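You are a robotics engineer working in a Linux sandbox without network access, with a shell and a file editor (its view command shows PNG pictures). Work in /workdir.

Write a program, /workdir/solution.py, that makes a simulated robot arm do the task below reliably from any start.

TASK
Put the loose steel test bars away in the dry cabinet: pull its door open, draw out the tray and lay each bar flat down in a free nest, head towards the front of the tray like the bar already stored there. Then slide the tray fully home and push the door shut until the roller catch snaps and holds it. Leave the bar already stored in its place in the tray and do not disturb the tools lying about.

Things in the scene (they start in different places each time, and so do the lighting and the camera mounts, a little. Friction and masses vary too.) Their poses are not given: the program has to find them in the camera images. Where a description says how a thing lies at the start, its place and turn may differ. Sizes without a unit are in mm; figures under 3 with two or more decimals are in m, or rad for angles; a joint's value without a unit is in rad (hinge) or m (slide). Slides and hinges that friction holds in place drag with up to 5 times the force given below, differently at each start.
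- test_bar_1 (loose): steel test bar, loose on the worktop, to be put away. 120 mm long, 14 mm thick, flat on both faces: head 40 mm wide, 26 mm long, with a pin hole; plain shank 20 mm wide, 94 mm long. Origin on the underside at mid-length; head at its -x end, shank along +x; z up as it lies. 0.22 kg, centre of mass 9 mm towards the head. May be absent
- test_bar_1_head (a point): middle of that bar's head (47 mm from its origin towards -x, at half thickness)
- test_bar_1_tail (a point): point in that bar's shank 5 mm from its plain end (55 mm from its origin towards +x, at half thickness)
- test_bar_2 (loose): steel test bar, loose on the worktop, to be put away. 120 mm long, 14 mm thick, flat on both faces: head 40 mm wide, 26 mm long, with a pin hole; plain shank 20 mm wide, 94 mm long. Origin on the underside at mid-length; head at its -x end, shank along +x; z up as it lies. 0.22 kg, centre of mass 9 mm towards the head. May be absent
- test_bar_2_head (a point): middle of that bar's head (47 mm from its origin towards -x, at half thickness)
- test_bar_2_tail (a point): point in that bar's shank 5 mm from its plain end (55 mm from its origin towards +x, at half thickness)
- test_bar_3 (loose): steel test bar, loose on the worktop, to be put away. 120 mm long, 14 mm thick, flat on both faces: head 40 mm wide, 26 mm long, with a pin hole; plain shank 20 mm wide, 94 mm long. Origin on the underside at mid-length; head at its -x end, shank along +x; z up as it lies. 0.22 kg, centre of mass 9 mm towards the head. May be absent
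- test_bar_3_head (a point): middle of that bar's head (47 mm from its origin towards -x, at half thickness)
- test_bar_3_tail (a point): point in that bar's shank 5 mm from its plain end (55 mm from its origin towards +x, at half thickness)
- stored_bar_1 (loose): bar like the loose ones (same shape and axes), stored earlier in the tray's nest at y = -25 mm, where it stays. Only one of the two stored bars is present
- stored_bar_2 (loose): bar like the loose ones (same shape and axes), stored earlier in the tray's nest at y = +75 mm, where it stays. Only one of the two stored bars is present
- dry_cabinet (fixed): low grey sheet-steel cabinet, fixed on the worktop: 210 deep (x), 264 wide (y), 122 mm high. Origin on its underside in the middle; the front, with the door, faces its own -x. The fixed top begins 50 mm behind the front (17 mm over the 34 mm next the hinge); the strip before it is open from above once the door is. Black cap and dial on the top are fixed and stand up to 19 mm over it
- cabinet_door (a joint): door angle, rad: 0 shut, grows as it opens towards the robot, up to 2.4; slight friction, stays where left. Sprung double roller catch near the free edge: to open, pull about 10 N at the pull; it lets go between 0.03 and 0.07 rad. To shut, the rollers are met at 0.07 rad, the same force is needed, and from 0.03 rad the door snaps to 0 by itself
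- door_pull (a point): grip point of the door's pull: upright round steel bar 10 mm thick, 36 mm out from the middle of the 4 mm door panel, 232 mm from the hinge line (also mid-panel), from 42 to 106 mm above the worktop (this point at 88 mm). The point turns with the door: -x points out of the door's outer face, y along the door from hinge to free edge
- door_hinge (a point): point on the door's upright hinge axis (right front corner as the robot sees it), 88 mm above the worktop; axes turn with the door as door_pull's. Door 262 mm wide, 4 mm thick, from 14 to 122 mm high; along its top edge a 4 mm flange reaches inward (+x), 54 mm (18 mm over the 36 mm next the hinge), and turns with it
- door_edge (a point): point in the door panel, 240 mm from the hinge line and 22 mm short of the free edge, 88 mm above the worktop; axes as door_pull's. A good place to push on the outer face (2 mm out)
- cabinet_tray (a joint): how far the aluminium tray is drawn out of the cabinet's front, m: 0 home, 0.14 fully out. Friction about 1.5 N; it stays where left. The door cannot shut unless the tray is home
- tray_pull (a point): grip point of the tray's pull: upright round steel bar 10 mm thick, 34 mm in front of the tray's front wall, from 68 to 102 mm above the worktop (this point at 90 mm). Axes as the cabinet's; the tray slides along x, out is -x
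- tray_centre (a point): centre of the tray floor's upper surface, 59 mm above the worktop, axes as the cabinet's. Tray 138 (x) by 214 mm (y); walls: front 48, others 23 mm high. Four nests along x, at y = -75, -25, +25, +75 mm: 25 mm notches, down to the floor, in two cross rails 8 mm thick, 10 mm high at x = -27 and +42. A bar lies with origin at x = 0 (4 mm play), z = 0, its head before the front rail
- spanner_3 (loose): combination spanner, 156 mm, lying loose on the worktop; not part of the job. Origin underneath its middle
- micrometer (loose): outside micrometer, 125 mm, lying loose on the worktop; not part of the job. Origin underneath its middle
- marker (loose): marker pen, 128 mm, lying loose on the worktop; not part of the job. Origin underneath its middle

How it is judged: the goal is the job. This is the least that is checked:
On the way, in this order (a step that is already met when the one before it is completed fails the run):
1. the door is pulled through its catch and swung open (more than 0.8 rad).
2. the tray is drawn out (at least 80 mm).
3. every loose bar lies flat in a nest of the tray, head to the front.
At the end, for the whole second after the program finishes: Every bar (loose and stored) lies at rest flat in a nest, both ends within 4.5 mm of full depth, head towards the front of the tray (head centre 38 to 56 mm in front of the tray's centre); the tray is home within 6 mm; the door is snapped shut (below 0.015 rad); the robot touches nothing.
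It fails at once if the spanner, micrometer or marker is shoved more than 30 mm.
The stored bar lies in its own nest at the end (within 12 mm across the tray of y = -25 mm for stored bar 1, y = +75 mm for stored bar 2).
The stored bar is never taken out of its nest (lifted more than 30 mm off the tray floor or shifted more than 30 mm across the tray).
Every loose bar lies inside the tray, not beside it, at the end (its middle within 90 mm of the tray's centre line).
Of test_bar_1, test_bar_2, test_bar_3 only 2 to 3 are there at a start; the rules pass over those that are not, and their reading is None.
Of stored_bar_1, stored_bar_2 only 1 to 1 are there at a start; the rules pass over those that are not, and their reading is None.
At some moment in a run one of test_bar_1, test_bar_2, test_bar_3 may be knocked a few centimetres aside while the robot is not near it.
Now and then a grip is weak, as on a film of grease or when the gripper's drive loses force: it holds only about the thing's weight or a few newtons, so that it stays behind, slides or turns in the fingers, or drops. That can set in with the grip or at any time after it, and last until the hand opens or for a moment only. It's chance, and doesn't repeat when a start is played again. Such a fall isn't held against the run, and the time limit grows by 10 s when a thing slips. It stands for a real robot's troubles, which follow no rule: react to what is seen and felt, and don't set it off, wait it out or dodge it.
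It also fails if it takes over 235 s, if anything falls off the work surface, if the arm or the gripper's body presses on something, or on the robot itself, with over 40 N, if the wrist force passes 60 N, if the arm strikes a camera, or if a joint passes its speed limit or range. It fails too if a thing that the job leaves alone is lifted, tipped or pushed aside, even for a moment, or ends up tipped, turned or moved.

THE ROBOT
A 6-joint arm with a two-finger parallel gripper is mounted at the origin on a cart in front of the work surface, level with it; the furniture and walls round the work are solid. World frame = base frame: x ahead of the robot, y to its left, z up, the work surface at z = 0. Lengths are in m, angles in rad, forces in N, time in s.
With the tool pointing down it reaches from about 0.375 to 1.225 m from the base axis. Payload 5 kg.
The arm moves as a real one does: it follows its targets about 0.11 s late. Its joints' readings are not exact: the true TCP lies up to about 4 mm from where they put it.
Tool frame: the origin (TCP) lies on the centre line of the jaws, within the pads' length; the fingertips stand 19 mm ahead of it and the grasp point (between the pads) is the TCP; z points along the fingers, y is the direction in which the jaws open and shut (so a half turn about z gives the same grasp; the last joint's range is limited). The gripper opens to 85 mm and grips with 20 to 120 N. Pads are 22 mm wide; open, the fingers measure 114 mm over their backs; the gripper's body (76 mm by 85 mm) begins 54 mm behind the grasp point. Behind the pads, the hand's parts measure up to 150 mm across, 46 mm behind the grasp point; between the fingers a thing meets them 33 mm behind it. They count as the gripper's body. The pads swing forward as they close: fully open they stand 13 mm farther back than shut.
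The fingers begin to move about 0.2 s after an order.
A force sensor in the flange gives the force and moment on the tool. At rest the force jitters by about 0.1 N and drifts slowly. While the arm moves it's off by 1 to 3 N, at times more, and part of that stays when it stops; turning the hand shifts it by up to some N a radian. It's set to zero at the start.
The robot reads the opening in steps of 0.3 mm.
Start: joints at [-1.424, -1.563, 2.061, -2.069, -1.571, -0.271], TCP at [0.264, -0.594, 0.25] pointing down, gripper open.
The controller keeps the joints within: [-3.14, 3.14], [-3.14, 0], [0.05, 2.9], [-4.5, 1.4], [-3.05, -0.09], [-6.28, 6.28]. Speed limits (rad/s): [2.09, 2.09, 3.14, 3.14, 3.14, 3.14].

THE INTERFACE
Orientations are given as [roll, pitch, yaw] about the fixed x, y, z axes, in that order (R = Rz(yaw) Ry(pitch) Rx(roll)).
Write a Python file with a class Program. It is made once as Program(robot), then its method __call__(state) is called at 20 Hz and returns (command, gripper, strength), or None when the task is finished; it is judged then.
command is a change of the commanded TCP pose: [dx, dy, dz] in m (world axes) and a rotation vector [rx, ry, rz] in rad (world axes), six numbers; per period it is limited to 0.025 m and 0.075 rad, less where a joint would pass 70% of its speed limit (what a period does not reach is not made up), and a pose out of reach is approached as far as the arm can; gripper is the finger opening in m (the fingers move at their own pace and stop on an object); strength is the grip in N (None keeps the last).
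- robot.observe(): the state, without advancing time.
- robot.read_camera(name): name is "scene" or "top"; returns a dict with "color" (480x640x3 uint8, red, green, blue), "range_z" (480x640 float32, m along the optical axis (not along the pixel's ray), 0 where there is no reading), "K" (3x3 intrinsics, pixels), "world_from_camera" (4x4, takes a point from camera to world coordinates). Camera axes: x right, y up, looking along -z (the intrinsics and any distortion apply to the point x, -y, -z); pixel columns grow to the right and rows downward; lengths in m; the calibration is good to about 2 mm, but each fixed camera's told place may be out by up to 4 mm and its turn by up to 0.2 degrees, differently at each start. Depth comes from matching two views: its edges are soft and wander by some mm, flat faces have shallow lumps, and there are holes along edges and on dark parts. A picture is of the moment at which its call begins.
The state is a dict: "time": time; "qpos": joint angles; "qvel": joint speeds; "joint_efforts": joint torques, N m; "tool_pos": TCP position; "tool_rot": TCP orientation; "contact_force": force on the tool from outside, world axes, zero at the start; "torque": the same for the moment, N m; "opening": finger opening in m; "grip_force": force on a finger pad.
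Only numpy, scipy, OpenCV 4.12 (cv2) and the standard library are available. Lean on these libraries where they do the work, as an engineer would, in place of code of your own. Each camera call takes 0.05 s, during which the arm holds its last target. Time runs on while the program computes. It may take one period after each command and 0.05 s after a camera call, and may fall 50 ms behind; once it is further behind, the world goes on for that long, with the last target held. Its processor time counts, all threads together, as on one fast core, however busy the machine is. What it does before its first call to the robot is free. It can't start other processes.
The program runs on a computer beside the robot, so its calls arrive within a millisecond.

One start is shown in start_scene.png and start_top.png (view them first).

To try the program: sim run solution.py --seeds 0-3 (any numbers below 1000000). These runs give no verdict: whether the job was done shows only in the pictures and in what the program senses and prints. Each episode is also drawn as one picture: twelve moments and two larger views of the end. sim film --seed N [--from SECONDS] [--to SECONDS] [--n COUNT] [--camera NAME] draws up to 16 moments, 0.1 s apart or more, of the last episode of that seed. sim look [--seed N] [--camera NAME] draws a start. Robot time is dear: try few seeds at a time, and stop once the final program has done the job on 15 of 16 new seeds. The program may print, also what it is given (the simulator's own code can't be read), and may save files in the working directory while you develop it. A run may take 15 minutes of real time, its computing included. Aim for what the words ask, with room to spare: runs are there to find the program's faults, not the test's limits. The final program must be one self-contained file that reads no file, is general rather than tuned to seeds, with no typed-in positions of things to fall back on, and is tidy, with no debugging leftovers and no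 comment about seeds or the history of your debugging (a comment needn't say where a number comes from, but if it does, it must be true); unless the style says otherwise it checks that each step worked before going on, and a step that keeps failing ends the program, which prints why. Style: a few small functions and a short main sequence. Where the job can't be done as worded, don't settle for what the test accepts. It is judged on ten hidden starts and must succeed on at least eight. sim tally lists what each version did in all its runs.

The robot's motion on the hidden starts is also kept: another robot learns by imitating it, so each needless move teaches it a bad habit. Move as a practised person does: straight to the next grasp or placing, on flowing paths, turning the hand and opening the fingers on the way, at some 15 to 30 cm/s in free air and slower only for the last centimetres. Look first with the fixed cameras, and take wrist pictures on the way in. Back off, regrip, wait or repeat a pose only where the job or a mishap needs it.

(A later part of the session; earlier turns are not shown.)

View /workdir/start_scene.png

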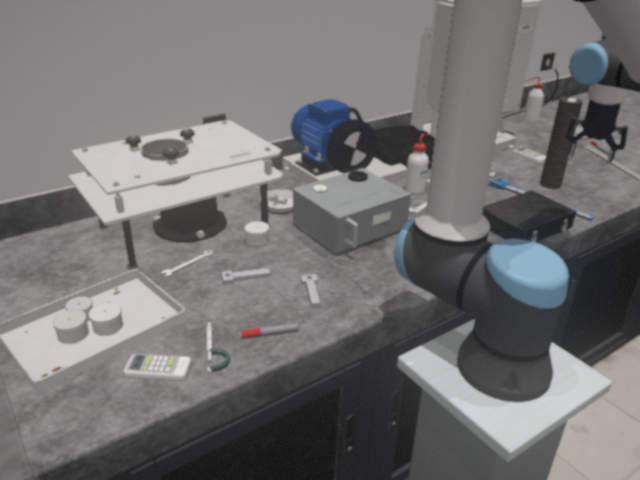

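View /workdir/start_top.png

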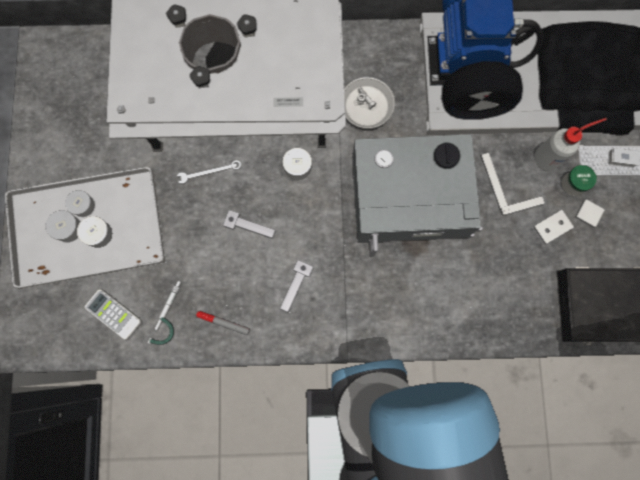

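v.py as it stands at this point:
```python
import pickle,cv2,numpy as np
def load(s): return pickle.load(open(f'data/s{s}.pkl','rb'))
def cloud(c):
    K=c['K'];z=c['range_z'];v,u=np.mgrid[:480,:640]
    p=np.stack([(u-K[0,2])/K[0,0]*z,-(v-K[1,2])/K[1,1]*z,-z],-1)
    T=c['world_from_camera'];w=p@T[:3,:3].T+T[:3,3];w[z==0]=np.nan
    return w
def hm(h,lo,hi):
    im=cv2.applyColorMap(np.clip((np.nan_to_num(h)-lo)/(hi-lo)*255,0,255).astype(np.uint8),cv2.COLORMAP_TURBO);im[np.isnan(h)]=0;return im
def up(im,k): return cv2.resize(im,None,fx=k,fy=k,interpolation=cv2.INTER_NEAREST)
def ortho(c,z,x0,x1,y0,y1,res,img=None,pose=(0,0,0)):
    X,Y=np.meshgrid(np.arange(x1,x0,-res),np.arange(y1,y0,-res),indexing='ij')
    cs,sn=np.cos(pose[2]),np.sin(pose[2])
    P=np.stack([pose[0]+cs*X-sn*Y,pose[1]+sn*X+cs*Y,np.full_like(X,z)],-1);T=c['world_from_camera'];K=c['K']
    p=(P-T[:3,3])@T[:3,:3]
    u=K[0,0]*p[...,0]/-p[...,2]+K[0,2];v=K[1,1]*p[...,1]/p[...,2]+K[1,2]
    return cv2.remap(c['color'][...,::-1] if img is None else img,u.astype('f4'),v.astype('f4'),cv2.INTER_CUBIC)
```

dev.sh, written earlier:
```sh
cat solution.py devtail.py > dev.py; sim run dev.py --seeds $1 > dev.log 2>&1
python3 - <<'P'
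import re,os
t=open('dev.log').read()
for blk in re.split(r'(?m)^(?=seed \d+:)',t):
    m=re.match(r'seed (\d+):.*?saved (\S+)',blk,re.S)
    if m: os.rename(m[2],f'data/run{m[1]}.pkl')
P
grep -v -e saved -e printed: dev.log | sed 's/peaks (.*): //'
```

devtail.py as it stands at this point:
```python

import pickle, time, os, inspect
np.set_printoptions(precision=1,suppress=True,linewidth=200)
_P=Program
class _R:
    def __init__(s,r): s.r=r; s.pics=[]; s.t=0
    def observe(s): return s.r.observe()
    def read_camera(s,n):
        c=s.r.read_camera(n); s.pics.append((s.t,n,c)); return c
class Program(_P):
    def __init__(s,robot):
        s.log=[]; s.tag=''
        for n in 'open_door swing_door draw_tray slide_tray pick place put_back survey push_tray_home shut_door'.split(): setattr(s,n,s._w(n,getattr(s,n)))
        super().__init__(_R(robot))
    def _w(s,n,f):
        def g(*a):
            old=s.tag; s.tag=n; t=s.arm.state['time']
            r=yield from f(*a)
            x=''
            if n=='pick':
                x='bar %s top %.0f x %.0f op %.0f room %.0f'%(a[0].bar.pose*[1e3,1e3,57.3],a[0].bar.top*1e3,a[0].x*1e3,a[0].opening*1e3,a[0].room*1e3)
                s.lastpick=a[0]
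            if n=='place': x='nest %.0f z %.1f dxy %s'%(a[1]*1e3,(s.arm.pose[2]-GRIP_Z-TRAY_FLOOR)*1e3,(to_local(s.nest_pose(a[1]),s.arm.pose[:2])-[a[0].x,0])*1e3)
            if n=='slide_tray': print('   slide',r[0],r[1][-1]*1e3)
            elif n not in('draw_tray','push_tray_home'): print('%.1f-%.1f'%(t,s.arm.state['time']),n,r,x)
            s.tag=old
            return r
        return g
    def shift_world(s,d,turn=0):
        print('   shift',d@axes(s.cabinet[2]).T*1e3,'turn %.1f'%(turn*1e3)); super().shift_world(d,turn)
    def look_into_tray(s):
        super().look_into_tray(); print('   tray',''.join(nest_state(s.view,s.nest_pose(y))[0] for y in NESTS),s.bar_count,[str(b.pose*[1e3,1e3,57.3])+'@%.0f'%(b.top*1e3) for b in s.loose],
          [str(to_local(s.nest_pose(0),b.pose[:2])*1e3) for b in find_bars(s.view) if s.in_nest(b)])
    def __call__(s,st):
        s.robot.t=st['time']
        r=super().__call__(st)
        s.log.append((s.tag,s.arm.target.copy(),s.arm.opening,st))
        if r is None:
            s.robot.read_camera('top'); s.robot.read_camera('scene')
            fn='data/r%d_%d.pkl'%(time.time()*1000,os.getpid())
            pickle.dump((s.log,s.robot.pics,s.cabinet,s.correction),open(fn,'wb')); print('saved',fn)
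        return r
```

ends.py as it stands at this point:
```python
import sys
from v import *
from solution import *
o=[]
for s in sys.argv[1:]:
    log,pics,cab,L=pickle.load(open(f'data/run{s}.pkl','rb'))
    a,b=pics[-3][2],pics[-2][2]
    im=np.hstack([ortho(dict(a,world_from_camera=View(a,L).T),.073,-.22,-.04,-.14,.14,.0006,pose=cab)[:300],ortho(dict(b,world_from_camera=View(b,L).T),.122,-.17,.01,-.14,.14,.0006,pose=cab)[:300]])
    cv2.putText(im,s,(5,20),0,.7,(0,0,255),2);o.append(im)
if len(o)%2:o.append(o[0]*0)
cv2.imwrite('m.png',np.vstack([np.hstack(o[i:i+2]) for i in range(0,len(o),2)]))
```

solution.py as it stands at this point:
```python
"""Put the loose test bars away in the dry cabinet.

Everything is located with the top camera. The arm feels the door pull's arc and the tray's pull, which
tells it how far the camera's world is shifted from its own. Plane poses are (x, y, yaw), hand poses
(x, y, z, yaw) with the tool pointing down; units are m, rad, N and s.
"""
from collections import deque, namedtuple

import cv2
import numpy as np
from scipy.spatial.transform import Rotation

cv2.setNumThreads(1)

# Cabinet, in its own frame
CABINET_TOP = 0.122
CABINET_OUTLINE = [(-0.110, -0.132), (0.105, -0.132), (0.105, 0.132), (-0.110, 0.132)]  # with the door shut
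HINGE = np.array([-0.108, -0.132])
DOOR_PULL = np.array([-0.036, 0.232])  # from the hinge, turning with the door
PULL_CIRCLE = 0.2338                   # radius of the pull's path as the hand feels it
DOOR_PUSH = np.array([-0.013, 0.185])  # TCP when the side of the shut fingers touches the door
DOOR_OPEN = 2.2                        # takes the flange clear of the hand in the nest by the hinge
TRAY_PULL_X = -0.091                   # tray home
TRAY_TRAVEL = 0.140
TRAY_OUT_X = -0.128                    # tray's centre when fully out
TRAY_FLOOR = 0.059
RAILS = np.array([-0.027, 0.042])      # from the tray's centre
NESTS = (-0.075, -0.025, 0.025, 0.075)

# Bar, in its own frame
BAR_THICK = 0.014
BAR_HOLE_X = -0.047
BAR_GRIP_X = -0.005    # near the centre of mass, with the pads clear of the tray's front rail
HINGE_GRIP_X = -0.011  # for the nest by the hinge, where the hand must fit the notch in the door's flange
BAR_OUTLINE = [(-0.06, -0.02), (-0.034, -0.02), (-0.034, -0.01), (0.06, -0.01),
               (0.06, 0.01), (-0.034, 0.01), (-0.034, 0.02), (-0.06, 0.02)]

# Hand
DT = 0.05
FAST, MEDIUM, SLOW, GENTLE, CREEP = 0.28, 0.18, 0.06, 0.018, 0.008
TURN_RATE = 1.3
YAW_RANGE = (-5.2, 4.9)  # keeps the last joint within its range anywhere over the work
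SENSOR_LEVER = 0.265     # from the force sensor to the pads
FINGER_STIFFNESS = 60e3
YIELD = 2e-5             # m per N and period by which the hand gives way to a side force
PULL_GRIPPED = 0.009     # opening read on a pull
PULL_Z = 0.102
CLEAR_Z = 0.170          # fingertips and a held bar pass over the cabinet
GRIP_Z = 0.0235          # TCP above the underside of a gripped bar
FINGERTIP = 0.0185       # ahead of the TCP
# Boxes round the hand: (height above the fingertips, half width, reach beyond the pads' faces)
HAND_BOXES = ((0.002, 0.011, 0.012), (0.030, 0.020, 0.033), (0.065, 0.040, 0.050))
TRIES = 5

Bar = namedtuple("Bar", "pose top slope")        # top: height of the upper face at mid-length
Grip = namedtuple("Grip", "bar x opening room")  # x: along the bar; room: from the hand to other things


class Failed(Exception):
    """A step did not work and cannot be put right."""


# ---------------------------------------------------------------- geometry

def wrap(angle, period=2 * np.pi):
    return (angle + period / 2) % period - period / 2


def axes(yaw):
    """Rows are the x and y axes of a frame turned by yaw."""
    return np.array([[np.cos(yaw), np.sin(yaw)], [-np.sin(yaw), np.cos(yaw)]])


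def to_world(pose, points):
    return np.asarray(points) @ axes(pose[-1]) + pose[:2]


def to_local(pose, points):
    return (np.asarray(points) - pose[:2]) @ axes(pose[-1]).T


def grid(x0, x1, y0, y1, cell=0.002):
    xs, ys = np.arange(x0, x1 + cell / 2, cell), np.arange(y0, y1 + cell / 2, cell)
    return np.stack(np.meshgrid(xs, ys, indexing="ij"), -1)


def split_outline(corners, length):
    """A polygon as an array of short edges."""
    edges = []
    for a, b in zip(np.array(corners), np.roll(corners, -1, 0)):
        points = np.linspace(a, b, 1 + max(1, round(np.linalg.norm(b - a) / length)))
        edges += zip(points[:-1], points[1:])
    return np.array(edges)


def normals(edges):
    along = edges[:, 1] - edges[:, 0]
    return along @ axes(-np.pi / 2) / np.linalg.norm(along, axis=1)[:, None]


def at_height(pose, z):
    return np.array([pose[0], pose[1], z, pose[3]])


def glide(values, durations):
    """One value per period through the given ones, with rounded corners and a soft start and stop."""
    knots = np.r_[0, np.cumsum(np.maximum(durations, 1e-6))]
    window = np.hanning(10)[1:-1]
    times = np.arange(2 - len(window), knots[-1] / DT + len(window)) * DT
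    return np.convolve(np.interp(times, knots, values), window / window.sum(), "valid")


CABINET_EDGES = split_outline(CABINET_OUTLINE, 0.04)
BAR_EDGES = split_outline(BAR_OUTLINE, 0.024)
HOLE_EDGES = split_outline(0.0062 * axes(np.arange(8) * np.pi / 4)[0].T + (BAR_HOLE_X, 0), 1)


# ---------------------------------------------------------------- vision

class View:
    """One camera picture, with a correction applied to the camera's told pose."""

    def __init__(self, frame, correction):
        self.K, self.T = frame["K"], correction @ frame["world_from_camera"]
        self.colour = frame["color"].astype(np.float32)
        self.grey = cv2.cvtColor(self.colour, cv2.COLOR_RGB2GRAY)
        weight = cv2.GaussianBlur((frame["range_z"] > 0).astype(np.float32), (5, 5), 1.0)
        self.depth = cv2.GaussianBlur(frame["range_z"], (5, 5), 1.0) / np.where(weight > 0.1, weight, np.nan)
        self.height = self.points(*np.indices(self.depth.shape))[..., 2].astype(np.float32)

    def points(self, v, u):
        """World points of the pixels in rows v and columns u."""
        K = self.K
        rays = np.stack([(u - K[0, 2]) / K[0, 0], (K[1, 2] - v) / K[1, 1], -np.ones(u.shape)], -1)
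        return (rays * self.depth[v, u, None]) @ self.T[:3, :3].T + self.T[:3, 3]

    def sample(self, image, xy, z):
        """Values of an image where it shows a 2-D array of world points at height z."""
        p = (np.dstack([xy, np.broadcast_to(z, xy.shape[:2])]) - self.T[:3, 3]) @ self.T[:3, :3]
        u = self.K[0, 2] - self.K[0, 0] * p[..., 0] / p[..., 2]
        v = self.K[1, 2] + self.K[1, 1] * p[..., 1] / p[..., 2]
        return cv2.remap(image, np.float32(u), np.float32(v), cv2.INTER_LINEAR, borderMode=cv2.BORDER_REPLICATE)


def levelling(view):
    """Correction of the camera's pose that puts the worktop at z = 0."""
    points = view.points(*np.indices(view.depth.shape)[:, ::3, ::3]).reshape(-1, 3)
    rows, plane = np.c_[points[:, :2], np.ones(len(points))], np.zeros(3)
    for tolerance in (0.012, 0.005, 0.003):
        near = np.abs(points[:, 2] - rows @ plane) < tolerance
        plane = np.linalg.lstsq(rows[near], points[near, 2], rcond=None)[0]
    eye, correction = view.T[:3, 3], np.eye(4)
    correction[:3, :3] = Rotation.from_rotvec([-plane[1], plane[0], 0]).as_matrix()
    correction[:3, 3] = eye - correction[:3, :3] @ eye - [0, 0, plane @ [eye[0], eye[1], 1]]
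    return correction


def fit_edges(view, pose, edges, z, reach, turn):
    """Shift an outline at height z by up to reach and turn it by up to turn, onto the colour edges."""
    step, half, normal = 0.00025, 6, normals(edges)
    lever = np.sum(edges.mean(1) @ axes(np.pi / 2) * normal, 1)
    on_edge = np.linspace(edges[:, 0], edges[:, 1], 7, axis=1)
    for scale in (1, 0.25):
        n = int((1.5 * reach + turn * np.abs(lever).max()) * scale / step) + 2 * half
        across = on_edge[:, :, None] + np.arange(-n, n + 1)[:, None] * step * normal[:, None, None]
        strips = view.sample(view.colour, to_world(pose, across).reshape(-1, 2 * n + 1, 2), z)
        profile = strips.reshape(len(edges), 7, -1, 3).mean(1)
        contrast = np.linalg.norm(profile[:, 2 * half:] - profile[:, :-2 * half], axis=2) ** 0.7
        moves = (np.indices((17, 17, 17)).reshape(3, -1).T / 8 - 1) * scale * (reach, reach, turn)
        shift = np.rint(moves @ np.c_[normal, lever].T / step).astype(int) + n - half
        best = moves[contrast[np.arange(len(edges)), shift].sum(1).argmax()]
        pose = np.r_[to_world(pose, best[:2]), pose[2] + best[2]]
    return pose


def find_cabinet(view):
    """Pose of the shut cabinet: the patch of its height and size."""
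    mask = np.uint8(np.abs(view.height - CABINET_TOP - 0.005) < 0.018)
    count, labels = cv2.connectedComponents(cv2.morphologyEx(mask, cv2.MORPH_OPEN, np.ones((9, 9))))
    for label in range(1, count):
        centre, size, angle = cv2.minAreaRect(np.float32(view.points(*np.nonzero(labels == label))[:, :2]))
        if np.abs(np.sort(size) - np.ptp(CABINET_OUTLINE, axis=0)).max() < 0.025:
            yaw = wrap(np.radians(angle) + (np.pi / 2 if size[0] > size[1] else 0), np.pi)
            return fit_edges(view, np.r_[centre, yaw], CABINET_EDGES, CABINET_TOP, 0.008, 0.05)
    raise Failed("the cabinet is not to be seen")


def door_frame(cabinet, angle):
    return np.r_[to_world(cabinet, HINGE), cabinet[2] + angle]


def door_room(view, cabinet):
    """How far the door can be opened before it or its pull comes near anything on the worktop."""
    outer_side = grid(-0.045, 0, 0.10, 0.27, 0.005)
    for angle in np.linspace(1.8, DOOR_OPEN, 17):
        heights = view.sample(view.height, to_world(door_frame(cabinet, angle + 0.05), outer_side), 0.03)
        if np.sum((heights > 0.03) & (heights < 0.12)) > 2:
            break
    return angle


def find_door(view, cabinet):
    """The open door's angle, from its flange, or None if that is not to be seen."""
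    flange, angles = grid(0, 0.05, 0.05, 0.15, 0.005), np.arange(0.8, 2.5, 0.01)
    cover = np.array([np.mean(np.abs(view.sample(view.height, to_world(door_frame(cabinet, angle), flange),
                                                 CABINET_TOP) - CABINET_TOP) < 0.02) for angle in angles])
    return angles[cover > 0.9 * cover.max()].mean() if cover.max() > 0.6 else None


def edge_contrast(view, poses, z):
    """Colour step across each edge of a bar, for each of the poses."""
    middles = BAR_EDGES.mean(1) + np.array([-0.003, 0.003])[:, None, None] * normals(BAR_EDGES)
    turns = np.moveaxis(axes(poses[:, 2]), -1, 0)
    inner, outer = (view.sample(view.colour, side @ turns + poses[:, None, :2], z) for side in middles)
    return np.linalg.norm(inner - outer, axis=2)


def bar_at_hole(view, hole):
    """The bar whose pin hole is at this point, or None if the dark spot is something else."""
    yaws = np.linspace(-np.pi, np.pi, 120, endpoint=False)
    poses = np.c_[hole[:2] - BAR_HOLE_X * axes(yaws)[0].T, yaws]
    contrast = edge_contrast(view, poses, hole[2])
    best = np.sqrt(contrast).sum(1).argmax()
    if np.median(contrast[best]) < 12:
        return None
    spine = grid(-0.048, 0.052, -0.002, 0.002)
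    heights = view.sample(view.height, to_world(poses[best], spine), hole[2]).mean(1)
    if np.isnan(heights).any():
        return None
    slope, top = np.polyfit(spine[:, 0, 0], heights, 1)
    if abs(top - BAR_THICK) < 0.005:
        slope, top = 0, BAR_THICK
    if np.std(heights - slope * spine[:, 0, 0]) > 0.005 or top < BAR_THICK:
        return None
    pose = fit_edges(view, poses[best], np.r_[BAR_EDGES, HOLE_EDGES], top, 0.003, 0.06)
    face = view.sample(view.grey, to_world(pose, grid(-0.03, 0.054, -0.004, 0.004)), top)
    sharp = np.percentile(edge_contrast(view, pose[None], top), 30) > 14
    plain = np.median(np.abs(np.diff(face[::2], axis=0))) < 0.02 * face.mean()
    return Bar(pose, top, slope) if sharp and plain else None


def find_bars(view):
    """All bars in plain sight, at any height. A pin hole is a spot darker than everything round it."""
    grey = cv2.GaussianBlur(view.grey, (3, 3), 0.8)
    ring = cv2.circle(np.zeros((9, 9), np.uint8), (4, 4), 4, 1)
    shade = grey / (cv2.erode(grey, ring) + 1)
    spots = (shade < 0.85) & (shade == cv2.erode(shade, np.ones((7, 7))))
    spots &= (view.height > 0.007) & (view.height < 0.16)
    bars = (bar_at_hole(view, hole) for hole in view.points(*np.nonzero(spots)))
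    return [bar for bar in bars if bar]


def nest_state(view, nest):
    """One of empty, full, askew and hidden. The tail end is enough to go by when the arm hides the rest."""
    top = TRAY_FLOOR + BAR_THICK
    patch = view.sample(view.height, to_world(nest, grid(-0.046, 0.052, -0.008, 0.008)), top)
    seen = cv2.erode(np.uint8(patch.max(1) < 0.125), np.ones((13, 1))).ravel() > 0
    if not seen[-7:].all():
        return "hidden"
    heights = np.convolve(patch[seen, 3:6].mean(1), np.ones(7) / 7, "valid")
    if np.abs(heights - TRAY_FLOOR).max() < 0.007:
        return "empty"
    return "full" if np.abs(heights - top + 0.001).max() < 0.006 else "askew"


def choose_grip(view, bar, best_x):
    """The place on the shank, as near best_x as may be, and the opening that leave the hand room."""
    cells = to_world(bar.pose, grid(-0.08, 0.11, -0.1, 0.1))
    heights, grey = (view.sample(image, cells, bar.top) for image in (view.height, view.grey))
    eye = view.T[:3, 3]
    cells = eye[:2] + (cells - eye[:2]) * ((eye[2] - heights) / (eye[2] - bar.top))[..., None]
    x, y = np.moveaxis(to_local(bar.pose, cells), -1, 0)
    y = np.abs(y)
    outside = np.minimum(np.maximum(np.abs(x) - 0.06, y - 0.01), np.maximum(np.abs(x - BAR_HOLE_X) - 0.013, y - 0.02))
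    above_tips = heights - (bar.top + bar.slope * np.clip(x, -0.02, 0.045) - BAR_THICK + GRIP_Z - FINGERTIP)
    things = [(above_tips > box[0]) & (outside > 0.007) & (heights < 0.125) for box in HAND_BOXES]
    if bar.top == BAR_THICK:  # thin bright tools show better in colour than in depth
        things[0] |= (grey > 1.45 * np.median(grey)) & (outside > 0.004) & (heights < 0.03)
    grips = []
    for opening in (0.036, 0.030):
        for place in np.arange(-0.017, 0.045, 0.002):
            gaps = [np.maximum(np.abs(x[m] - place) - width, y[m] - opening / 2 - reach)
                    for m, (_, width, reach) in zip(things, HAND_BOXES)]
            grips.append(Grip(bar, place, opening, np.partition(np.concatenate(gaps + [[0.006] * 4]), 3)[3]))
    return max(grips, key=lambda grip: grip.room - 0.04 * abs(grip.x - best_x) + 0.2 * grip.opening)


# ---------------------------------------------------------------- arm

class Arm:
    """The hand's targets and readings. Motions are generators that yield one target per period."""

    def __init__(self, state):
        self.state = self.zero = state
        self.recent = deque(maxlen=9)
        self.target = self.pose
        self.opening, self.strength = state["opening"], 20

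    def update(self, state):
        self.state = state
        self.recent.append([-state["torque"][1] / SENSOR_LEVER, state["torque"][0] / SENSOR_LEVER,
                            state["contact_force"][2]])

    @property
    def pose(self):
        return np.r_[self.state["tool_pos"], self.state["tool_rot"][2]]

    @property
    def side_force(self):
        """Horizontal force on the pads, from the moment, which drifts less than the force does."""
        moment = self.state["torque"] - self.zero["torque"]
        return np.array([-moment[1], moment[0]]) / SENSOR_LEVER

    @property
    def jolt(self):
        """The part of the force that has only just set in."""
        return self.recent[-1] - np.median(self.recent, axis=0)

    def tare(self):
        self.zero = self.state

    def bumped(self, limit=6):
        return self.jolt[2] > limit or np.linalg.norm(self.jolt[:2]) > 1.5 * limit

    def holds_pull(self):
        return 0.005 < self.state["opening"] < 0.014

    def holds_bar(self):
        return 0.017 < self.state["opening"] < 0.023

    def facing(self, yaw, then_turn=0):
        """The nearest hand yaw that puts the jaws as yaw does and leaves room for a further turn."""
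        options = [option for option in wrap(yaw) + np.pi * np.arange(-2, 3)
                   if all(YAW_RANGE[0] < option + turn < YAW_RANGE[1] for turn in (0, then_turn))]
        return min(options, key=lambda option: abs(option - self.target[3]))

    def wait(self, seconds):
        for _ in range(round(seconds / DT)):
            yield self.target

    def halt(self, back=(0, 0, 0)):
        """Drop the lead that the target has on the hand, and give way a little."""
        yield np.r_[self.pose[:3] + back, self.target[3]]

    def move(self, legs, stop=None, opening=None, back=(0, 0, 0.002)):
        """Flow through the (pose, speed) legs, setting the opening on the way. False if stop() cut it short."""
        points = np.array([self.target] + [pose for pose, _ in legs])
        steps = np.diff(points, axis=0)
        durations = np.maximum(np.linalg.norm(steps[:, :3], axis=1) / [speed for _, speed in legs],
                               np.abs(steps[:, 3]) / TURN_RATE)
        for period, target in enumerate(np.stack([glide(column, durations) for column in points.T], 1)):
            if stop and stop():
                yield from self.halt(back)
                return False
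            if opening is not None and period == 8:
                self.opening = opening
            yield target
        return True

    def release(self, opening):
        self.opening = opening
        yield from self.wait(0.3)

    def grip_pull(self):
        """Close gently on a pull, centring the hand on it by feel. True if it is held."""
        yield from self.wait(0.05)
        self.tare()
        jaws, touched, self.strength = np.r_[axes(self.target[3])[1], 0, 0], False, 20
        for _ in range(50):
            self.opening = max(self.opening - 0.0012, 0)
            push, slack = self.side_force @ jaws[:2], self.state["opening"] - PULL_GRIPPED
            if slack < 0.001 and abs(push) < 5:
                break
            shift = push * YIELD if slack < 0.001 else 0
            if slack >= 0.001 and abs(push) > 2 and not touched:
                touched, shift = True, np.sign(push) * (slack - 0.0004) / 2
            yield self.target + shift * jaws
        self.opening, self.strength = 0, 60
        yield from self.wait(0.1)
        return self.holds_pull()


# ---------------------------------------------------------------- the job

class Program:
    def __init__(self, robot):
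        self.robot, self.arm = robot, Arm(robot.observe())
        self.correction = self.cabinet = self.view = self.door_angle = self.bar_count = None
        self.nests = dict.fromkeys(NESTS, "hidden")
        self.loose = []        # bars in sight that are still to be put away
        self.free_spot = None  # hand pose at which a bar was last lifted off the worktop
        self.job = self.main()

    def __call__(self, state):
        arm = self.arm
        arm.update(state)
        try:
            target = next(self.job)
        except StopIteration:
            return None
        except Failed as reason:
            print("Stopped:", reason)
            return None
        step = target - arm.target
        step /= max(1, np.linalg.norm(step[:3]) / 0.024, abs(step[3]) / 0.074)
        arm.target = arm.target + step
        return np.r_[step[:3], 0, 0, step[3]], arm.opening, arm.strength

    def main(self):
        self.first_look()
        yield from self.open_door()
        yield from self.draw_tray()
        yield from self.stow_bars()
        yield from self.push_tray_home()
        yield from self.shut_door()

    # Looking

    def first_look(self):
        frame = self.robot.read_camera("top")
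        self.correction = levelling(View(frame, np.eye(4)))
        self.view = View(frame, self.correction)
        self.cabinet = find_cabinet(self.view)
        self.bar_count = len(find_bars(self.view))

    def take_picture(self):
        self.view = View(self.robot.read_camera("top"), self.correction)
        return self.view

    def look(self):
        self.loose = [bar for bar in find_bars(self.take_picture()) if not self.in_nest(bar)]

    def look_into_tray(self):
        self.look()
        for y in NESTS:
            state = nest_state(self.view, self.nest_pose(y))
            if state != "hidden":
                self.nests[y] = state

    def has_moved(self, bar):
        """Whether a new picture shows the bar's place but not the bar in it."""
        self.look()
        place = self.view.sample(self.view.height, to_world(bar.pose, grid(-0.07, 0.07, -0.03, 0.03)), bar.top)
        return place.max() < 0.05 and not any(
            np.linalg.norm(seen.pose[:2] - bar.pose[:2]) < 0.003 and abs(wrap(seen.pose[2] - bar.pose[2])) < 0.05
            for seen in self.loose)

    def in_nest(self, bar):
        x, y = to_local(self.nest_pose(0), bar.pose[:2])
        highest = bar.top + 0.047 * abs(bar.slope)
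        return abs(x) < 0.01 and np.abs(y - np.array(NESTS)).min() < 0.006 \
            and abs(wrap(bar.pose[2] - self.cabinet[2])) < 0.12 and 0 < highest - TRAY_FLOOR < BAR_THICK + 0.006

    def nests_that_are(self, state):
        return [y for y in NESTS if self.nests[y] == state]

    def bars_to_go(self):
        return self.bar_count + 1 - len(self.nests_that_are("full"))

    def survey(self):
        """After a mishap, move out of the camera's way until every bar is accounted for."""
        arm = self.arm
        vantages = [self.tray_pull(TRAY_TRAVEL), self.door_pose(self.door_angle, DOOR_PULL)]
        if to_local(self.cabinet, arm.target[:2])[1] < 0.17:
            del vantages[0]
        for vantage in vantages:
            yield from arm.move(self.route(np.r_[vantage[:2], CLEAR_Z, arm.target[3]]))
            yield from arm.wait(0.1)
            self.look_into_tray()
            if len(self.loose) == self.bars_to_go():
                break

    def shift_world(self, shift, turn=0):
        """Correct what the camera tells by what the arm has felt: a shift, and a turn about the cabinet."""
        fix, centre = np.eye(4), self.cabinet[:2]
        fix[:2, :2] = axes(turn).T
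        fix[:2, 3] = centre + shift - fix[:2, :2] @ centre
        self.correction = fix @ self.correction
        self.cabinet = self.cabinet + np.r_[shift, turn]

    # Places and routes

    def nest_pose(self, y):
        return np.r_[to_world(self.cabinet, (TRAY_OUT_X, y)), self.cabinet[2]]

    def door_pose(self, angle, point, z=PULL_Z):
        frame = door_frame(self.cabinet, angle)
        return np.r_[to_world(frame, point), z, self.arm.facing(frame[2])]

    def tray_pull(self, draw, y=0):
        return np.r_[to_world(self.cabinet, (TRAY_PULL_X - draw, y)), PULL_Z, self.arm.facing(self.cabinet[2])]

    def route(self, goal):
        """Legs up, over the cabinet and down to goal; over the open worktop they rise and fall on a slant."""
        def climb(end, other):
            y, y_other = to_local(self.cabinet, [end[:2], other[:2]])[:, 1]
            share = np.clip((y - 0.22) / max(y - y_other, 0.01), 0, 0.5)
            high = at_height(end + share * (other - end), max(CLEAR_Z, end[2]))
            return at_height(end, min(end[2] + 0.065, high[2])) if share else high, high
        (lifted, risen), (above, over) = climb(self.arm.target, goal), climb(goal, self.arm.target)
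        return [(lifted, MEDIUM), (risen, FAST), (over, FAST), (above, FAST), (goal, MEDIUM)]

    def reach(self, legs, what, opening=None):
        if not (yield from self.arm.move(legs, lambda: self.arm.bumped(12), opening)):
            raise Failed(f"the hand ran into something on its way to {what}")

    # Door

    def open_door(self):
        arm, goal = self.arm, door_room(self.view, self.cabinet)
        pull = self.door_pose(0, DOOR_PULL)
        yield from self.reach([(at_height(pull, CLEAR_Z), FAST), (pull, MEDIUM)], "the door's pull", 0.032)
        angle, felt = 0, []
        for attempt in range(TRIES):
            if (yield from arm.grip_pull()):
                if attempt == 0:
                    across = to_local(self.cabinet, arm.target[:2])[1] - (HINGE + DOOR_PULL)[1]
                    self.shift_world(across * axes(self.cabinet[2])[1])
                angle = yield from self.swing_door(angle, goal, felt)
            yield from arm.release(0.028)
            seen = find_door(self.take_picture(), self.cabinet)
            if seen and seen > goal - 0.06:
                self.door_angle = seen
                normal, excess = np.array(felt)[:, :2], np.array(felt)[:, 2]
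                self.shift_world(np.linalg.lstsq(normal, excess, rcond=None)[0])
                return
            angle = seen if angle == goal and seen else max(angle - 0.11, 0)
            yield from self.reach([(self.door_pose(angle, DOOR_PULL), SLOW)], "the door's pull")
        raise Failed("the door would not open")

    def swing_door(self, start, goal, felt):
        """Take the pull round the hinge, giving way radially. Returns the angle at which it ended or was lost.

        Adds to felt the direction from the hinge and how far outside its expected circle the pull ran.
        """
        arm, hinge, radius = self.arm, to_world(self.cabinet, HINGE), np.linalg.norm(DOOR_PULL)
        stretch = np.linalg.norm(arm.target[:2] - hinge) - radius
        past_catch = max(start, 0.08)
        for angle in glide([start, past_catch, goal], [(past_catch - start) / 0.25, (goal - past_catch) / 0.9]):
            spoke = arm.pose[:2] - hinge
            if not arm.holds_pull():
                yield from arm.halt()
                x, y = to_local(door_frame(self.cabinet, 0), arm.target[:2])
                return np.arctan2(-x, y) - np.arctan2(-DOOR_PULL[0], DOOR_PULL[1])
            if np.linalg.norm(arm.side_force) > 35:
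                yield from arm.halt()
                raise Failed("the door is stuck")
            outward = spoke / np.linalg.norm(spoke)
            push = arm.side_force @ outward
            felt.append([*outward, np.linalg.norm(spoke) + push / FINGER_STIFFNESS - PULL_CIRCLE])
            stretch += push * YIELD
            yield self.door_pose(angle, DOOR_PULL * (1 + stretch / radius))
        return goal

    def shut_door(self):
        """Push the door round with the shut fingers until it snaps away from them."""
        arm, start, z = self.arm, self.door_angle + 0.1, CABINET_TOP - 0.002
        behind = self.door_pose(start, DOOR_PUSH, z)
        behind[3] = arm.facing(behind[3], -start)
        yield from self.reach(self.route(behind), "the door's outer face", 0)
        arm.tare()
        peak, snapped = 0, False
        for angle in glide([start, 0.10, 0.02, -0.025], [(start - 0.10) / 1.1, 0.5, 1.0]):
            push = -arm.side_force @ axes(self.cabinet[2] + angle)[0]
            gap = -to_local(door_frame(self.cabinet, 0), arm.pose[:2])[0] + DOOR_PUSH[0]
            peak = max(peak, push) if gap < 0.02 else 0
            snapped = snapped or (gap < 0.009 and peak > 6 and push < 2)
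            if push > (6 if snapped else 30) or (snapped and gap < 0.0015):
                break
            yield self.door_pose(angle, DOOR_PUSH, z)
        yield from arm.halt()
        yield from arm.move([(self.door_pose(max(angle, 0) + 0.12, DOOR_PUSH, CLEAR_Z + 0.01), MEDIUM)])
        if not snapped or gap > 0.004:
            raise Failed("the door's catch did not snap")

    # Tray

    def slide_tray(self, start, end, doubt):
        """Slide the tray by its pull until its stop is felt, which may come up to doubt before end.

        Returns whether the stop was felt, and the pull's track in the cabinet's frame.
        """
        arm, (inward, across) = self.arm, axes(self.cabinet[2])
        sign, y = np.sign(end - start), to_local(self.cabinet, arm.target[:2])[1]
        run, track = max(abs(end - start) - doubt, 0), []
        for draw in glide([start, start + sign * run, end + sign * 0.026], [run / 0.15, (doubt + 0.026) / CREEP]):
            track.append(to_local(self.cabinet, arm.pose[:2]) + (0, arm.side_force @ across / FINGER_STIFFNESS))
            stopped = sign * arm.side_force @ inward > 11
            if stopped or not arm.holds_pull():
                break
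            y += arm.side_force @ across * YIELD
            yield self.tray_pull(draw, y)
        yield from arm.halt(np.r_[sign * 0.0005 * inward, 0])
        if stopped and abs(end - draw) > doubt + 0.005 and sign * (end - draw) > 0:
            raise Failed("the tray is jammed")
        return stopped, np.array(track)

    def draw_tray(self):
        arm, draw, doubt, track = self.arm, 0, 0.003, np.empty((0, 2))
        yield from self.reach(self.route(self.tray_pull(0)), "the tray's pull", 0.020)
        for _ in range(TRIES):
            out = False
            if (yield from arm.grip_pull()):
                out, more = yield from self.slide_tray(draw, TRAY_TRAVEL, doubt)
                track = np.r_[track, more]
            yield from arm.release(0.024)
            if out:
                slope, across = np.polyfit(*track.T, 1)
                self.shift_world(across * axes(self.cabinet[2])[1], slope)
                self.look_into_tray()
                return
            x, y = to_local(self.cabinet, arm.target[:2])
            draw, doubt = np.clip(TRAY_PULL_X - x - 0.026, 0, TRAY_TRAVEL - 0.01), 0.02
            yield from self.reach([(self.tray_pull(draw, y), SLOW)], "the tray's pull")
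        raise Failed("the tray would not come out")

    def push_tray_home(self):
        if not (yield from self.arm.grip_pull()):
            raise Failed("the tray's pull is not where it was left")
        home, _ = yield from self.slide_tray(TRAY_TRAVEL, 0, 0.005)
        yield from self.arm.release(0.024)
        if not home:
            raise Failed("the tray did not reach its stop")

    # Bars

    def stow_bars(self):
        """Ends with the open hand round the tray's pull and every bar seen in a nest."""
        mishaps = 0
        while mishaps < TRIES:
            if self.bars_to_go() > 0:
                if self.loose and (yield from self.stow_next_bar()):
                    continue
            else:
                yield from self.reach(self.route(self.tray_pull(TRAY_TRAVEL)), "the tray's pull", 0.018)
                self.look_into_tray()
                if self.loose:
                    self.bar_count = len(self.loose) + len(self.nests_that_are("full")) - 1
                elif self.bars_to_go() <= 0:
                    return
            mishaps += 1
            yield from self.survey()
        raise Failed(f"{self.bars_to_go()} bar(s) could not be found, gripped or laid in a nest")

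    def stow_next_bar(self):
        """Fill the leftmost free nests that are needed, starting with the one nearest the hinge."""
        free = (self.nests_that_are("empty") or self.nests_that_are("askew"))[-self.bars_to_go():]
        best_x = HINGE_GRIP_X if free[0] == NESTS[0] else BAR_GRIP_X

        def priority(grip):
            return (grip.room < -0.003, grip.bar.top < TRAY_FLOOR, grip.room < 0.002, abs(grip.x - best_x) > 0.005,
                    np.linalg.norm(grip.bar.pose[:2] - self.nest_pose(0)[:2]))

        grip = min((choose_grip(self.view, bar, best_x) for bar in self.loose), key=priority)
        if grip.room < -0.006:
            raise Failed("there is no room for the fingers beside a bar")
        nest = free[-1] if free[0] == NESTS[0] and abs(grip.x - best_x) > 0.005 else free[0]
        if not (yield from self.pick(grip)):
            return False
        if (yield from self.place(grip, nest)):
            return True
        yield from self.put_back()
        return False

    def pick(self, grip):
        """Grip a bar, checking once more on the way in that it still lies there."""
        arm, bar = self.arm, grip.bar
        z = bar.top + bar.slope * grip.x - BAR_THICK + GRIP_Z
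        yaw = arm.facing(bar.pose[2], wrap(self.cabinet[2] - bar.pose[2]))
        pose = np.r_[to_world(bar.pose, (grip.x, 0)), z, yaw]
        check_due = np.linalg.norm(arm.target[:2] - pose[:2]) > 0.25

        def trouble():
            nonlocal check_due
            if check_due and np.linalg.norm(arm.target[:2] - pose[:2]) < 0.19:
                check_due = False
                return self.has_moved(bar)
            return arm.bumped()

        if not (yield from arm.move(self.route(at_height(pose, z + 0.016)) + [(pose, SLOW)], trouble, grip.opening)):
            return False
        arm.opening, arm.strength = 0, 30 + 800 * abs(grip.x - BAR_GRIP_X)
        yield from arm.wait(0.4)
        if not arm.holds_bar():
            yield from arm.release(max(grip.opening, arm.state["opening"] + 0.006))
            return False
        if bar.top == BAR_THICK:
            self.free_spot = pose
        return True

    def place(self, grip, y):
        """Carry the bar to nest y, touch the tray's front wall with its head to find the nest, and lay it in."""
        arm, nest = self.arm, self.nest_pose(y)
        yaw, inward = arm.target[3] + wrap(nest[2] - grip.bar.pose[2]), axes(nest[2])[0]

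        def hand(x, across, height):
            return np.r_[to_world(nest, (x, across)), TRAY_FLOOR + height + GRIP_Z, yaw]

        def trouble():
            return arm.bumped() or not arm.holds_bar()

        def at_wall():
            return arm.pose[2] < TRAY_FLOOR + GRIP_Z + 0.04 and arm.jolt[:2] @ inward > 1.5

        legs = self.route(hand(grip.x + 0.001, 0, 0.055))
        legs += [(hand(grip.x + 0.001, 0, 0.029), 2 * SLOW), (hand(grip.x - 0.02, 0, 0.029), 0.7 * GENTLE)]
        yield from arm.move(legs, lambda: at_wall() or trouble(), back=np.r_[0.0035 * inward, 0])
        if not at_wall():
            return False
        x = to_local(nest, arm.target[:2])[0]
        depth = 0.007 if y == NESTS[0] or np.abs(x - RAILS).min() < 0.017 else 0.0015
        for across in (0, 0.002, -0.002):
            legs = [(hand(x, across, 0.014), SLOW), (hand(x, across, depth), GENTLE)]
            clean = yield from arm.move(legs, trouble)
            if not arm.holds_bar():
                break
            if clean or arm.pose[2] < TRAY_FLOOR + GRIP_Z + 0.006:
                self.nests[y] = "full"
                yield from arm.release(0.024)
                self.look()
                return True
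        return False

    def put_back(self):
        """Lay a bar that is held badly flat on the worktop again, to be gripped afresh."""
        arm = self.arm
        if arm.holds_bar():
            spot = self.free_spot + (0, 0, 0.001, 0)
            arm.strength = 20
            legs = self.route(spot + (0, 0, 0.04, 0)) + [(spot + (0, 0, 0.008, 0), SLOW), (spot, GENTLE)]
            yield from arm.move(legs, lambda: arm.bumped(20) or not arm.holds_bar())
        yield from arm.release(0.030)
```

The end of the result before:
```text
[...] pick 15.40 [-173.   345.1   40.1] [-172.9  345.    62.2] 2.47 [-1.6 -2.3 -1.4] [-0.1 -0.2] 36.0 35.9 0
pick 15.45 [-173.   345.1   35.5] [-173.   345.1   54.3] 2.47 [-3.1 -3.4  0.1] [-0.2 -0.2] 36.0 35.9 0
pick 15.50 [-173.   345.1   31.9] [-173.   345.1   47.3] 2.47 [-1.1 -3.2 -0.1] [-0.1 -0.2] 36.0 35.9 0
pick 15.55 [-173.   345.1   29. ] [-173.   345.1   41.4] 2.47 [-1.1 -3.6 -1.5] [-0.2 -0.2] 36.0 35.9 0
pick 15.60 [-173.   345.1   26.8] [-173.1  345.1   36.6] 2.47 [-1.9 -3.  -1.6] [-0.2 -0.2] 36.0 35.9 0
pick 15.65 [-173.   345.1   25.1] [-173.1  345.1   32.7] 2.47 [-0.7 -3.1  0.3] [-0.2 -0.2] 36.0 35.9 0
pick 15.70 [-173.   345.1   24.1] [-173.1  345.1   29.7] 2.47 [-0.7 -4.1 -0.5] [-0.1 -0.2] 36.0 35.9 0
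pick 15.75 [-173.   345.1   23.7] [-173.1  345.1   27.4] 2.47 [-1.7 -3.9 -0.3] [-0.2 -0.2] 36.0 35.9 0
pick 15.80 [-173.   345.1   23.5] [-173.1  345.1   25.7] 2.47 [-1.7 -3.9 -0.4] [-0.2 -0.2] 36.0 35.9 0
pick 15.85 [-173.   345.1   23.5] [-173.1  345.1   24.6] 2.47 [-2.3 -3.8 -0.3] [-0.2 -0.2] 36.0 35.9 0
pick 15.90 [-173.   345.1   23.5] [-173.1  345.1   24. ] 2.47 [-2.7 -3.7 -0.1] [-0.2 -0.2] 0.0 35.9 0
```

```bash
cd /workdir; cat > ed.py <<'E'
s=open('solution.py').read()
def rep(a,b):
    global s
    assert s.count(a)==1,(s.count(a),a)
    s=s.replace(a,b)
def between(a,b,new):
    global s
    i=s.index(a); j=s.index(b,i) if b else len(s)
    s=s[:i]+new+s[j:]
def save(): open('solution.py','w').write(s)
E
python3 - <<'E'
from ed import *
rep("np.array([-0.013, 0.185])","np.array([-0.014, 0.185])")
rep("if cover.max() > 0.6 else None","if cover.max() > 0.85 else None")
rep("def edge_contrast",'''def find_tray(view, cabinet):
    """How far the open tray is out, from the dark teeth of its rails, or None if they are not to be seen."""
    lanes = view.sample(view.grey, to_world(cabinet, grid(-0.18, -0.02, -0.05, 0.05, 0.001)[:, ::50]), 0.066)
    lanes = cv2.blur(lanes, (1, 5))
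    darkness = np.clip(1 - lanes / np.minimum(np.roll(lanes, 8, 0), np.roll(lanes, -8, 0)), 0, 0.4).mean(1)
    shifts = np.arange(-3, 45)
    score = darkness[np.rint((TRAY_OUT_X + RAILS + 0.18) * 1000).astype(int) + shifts[:, None]].min(1)
    return TRAY_TRAVEL - shifts[score.argmax()] / 1000 if score.max() > 0.07 else None


def edge_contrast''')
rep('''    things = [(above_tips > box[0]) & (outside > 0.007) & (heights < 0.125) for box in HAND_BOXES]
''','''    not_arm = cv2.dilate(np.uint8(heights > 0.16), np.ones((11, 11))) == 0
    things = [(above_tips > box[0]) & (outside > 0.007) & not_arm for box in HAND_BOXES]
''')
rep('''                break

    def shift_world''','''                break
        draw = find_tray(self.view, self.cabinet)
        if draw and draw < TRAY_TRAVEL - 0.003:
            yield from self.draw_tray(draw)

    def shift_world''')
rep('''move out of the camera's way until every bar is accounted for."""''','''move aside until every bar is accounted for, and see that the tray is still out."""''')
between("        angle, felt = 0, []","    def swing_door",'''        angle, felt = 0, []
        for attempt in range(TRIES):
            if (yield from arm.grip_pull()):
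                if attempt == 0:
                    across = to_local(self.cabinet, arm.target[:2])[1] - (HINGE + DOOR_PULL)[1]
                    self.shift_world(across * axes(self.cabinet[2])[1])
                angle = yield from self.swing_door(angle, goal, felt)
            if not arm.holds_pull():
                angle = max(angle - 0.11, 0)  # the pull was left behind
            yield from arm.release(0.028)
            angle = find_door(self.take_picture(), self.cabinet) or angle
            if angle > goal - 0.08:
                self.door_angle = angle
                self.shift_world(np.linalg.lstsq(np.array(felt)[:, :2], np.array(felt)[:, 2], rcond=None)[0])
                return
            yield from self.reach([(self.door_pose(angle, DOOR_PULL), SLOW)], "the door's pull")
        raise Failed("the door would not open")

''')
rep('''            if not arm.holds_pull():
                yield from arm.halt()
''','''            if not arm.holds_pull():
                del felt[-6:]
                yield from arm.halt()
''')
between("        peak, snapped = 0, False","    # Tray",'''        peak, let_go = 0, None
        for angle in glide([start, 0.10, 0.02, -0.025], [(start - 0.10) / 1.1, 0.5, 1.0]):
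            push = -arm.side_force @ axes(self.cabinet[2] + angle)[0]
            gap = DOOR_PUSH[0] - to_local(door_frame(self.cabinet, 0), arm.pose[:2])[0]
            peak = max(peak, push) if gap < 0.02 else 0
            if let_go is None and gap < 0.009 and peak > 6 and push < 2:
                let_go = gap
            snapped = let_go is not None and (gap < let_go - 0.0025 or push > 5)
            if snapped or push > 30:
                break
            yield self.door_pose(angle, DOOR_PUSH, z)
        yield from arm.halt()
        yield from arm.move([(self.door_pose(max(angle, 0) + 0.12, DOOR_PUSH, CLEAR_Z + 0.01), MEDIUM)])
        if not snapped:
            raise Failed("the door's catch did not snap")

''')
rep('''"""Push the door round with the shut fingers until it snaps away from them."""''','''"""Push the door round with the shut fingers, and follow it a little way once the catch has taken it."""''')
between("    def slide_tray","    # Bars",'''    def slide_tray(self, start, end, doubt, track):
        """Slide the tray by its pull. True if its stop was felt, which may come up to doubt before end.

        Adds the pull's path in the cabinet's frame to track.
        """
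        arm, (inward, across) = self.arm, axes(self.cabinet[2])
        sign, y = np.sign(end - start), to_local(self.cabinet, arm.target[:2])[1]
        run = max(abs(end - start) - doubt, 0)
        for draw in glide([start, start + sign * run, end + sign * 0.03], [run / 0.15, (doubt + 0.03) / CREEP]):
            track.append(to_local(self.cabinet, arm.pose[:2]) + (0, arm.side_force @ across / FINGER_STIFFNESS))
            stopped = sign * arm.side_force @ inward > 11
            if stopped or not arm.holds_pull():
                break
            y += arm.side_force @ across * YIELD
            yield self.tray_pull(draw, y)
        yield from arm.halt(np.r_[sign * 0.0005 * inward, 0])
        return stopped and sign * (end - self.hand_draw()) < doubt + 0.003

    def hand_draw(self):
        return TRAY_PULL_X - to_local(self.cabinet, self.arm.target[:2])[0]

    def draw_tray(self, start=0):
        arm, doubt, track = self.arm, 0.003, []
        yield from self.reach(self.route(self.tray_pull(start)), "the tray's pull", 0.020)
        for _ in range(TRIES):
            out = (yield from arm.grip_pull()) and \\
                (yield from self.slide_tray(self.hand_draw(), TRAY_TRAVEL, doubt, track))
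            left_behind = 0 if arm.holds_pull() else 0.026
            yield from arm.release(0.024)
            if out:
                if start == 0:
                    slope, across = np.polyfit(*np.transpose(track), 1)
                    self.shift_world(across * axes(self.cabinet[2])[1], slope)
                self.look_into_tray()
                return
            draw, doubt = np.clip(self.hand_draw() - left_behind, 0, TRAY_TRAVEL - 0.005), 0.02
            yield from self.reach([(self.tray_pull(draw), SLOW)], "the tray's pull")
        raise Failed("the tray would not come out")

    def push_tray_home(self):
        arm = self.arm
        if not (yield from arm.grip_pull()):
            raise Failed("the tray's pull is not where it was left")
        for _ in range(TRIES):
            if (yield from self.slide_tray(max(self.hand_draw(), 0.001), 0, 0.004, [])):
                yield from arm.release(0.024)
                return
            yield from arm.wait(0.2)
        raise Failed("the tray would not go home")

''')
rep('''        if not (yield from self.pick(grip)):
            return False
        if (yield from self.place(grip, nest)):
            return True
        yield from self.put_back()
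        return False
''','''        for _ in range(2):
            if not (yield from self.pick(grip)):
                return False
            gripped_at = self.arm.pose
            if (yield from self.place(grip, nest)):
                return True
            barely_lifted = np.linalg.norm((self.arm.pose - gripped_at)[:3]) < 0.025
            yield from self.arm.wait(0.15)
            if self.arm.state["opening"] > 0.008:
                yield from self.put_back()
                break
            if not barely_lifted or grip.bar.top > BAR_THICK:
                break
        return False
''')
rep('''        if not (yield from arm.move(self.route(at_height(pose, z + 0.016)) + [(pose, SLOW)], trouble, grip.opening)):
''','''        if np.linalg.norm(arm.target[:3] - pose[:3]) < 0.03:  # it has just stayed behind
            yield from arm.release(grip.opening)
            legs = [(at_height(pose, arm.target[2]), SLOW), (pose, GENTLE)]
        else:
            legs = self.route(at_height(pose, z + 0.016)) + [(pose, SLOW)]
        if not (yield from arm.move(legs, trouble, grip.opening)):
''')
rep('''        self.opening = opening
        yield from self.wait(0.3)
''','''        """Open the fingers and wait until they have about got there."""
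        self.opening = opening
        for _ in range(12):
            if self.state["opening"] > opening - 0.005:
                break
            yield self.target
''')
rep("opening - 0.005","opening - 0.003")
rep('''        legs = self.route(hand(grip.x + 0.001, 0, 0.055))
        legs += [(hand(grip.x + 0.001, 0, 0.029), 2 * SLOW), (hand(grip.x - 0.02, 0, 0.029), 0.7 * GENTLE)]
        yield from arm.move(legs, lambda: at_wall() or trouble(), back=np.r_[0.0035 * inward, 0])
''','''        legs = self.route(hand(grip.x, 0, 0.055))
        legs += [(hand(grip.x, 0, 0.029), 2 * SLOW), (hand(grip.x - 0.02, 0, 0.029), GENTLE)]
        yield from arm.move(legs, lambda: at_wall() or trouble(), back=np.r_[0.0038 * inward, 0.0005])
''')
between("    def put_back",None,'''    def put_back(self):
        """Lay a bar that is held badly flat on the worktop again, to be gripped afresh."""
        arm, spot = self.arm, self.free_spot + (0, 0, 0.001, 0)
        arm.strength = 20
        legs = self.route(spot + (0, 0, 0.04, 0)) + [(spot + (0, 0, 0.008, 0), SLOW), (spot, GENTLE)]
        yield from arm.move(legs, lambda: arm.bumped(20) or arm.state["opening"] < 0.008)
        yield from arm.release(0.030)
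''')
rep('''        best_x = HINGE''','''        if not free:
            return False
        best_x = HINGE''')
save()
d=open('devtail.py').read()
d=d.replace("print('   slide',r[0],r[1][-1]*1e3)","print('%.1f-%.1f slide'%(t,s.arm.state['time']),r,a[3][-1]*1e3)")
d=d.replace("old=s.tag; s.tag=n; t=s.arm.state['time']","old=s.tag; s.tag=n; t=s.arm.state['time']; s.cnt[n]=s.cnt.get(n,0)+1; s.t0=t")
d=d.replace("s.log=[]; s.tag=''","s.log=[]; s.tag=''; s.cnt={}; s.fault=None; s.used=set()")
d=d.replace("""        r=super().__call__(st)
""","""        for i,(tag,n,cond,dur,op) in enumerate(FAULTS):
            if i not in s.used and s.tag==tag and s.cnt[tag]==n and cond(s,st['time']-s.t0,to_local(s.cabinet,st['tool_pos'][:2]),st['tool_pos'][2]):
                s.used.add(i); s.fault=(st['time']+dur,op); print('   FAULT',tag,'%.1f'%st['time'])
        r=super().__call__(st)
        if r is not None and s.fault and st['time']<s.fault[0]: r=(r[0],s.fault[1],r[2])
""")
d=d.replace("_P=Program","_P=Program\nFAULTS=[]")
open('devtail.py','w').write(d)
E
sed -i 's/cat solution.py devtail.py > dev.py/cat solution.py devtail.py $2 > dev.py/' dev.sh
python3 - <<'E'
from v import *
from solution import *
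for s in range(4):
    log,pics,cab,L=pickle.load(open(f'data/run{s}.pkl','rb'))
    print(s,[(round(t),find_tray(View(c,L),cab)) for t,n,c in pics if n=='top'])
    c=pics[-3][2];print([find_tray(View(c,L),np.r_[to_world(cab,(-d,0)),cab[2]]) for d in (.005,.012,.025,.04)])
E
cat > f1.py <<'E'
FAULTS=[('swing_door',1,lambda s,t,p,z:t>=0,.75,.0125),('swing_door',2,lambda s,t,p,z:t>1.2,.2,.0125),('slide_tray',1,lambda s,t,p,z:t>.3,.25,.0125),
('place',1,lambda s,t,p,z:True,.3,.0225),('place',3,lambda s,t,p,z:p[1]<.06,.25,.0225),('slide_tray',3,lambda s,t,p,z:t>.2,.5,.0125)]
E
bash dev.sh 4-7 f1.py;  python3 ends.py 4 5 6 7
```

```text
0 [(0, None), (8, None), (13, np.float64(0.14100000000000001)), (14, np.float64(0.14100000000000001)), (22, np.float64(0.14)), (24, np.float64(0.14)), (30, np.float64(0.1)), (36, np.float64(0.14)), (44, None), (46, np.float64(0.14100000000000001)), (54, None)]
[np.float64(0.136), np.float64(0.129), np.float64(0.11600000000000002), np.float64(0.101)]
1 [(0, None), (8, None), (13, np.float64(0.14100000000000001)), (21, np.float64(0.14100000000000001)), (23, None), (30, np.float64(0.1)), (32, np.float64(0.14100000000000001)), (39, None), (41, np.float64(0.14100000000000001)), (50, None)]
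[np.float64(0.136), np.float64(0.129), np.float64(0.11600000000000002), np.float64(0.101)]
2 [(0, None), (8, None), (13, np.float64(0.14100000000000001)), (14, np.float64(0.14100000000000001)), (21, np.float64(0.098)), (23, np.float64(0.14200000000000002)), (29, np.float64(0.1)), (31, np.float64(0.14100000000000001)), (40, None)]
[np.float64(0.136), np.float64(0.129), np.float64(0.11600000000000002), np.float64(0.101)]
3 [(0, None), (8, None), (13, np.float64(0.14)), (14, np.float64(0.14)), (21, np.float64(0.14)), (23, np.float64(0.14)), (31, None), (33, np.float64(0.14)), (40, None), (42, np.float64(0.14)), (52, None)]
[np.float64(0.135), np.float64(0.128), np.float64(0.11500000000000002), np.float64(0.1)]
seed 4: ran (18.65 s)
  {'wrist_N': 17.76, 'joint_speed': 0.42}
       shift [0. 2.] turn 0.0
       FAULT swing_door 4.8
    4.7-5.8 swing_door 0.5314739024743284 
    8.2-8.4 swing_door 0.4222010866679704 
    10.8-10.9 swing_door 0.31290604479303363 
    13.3-13.5 swing_door 0.20355499657990292 
    15.9-16.1 swing_door 0.09416888464853668 
    Stopped: the door would not open
seed 5: ran (18.7 s)
  {'wrist_N': 18.14, 'joint_speed': 0.43}
       shift [0.  2.9] turn 0.0
       FAULT swing_door 4.8
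    4.8-5.9 swing_door 0.5314782180886899 
    8.3-8.4 swing_door 0.42219835249477866 
    10.8-11.0 swing_door 0.3128780969267808 
    13.4-13.6 swing_door 0.20355026029739912 
    15.9-16.1 swing_door 0.09417050634333451 
    Stopped: the door would not open
seed 6: ran (18.5 s)
  {'wrist_N': 17.52, 'joint_speed': 0.45}
       shift [0.  2.4] turn 0.0
       FAULT swing_door 4.6
    4.5-5.7 swing_door 0.5315119307865896 
    8.1-8.2 swing_door 0.42222172960506166 
    10.7-10.8 swing_door 0.3129126890166246 
    13.2-13.3 swing_door 0.20358173624437878 
    15.8-15.9 swing_door 0.09422078948833904 
    Stopped: the door would not open
seed 7: ran (18.75 s, 0.05 s of it while the program computed)
  {'wrist_N': 18.72, 'joint_speed': 0.42}
       shift [0.  4.1] turn 0.0
       FAULT swing_door 4.8
    4.8-6.0 swing_door 0.5314496272191032 
    8.3-8.5 swing_door 0.4221556512795296 
    10.9-11.1 swing_door 0.31277064615778916 
    13.4-13.6 swing_door 0.20337646388033762 
    16.0-16.1 swing_door 0.09396896056000123 
    Stopped: the door would not open
seed 4 drawn, picture: /workdir/pics/film_29_4.png
seed 5 drawn, picture: /workdir/pics/film_29_5.png
seed 6 drawn, picture: /workdir/pics/film_29_6.png
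seed 7 drawn, picture: /workdir/pics/film_29_7.png
4 run
```

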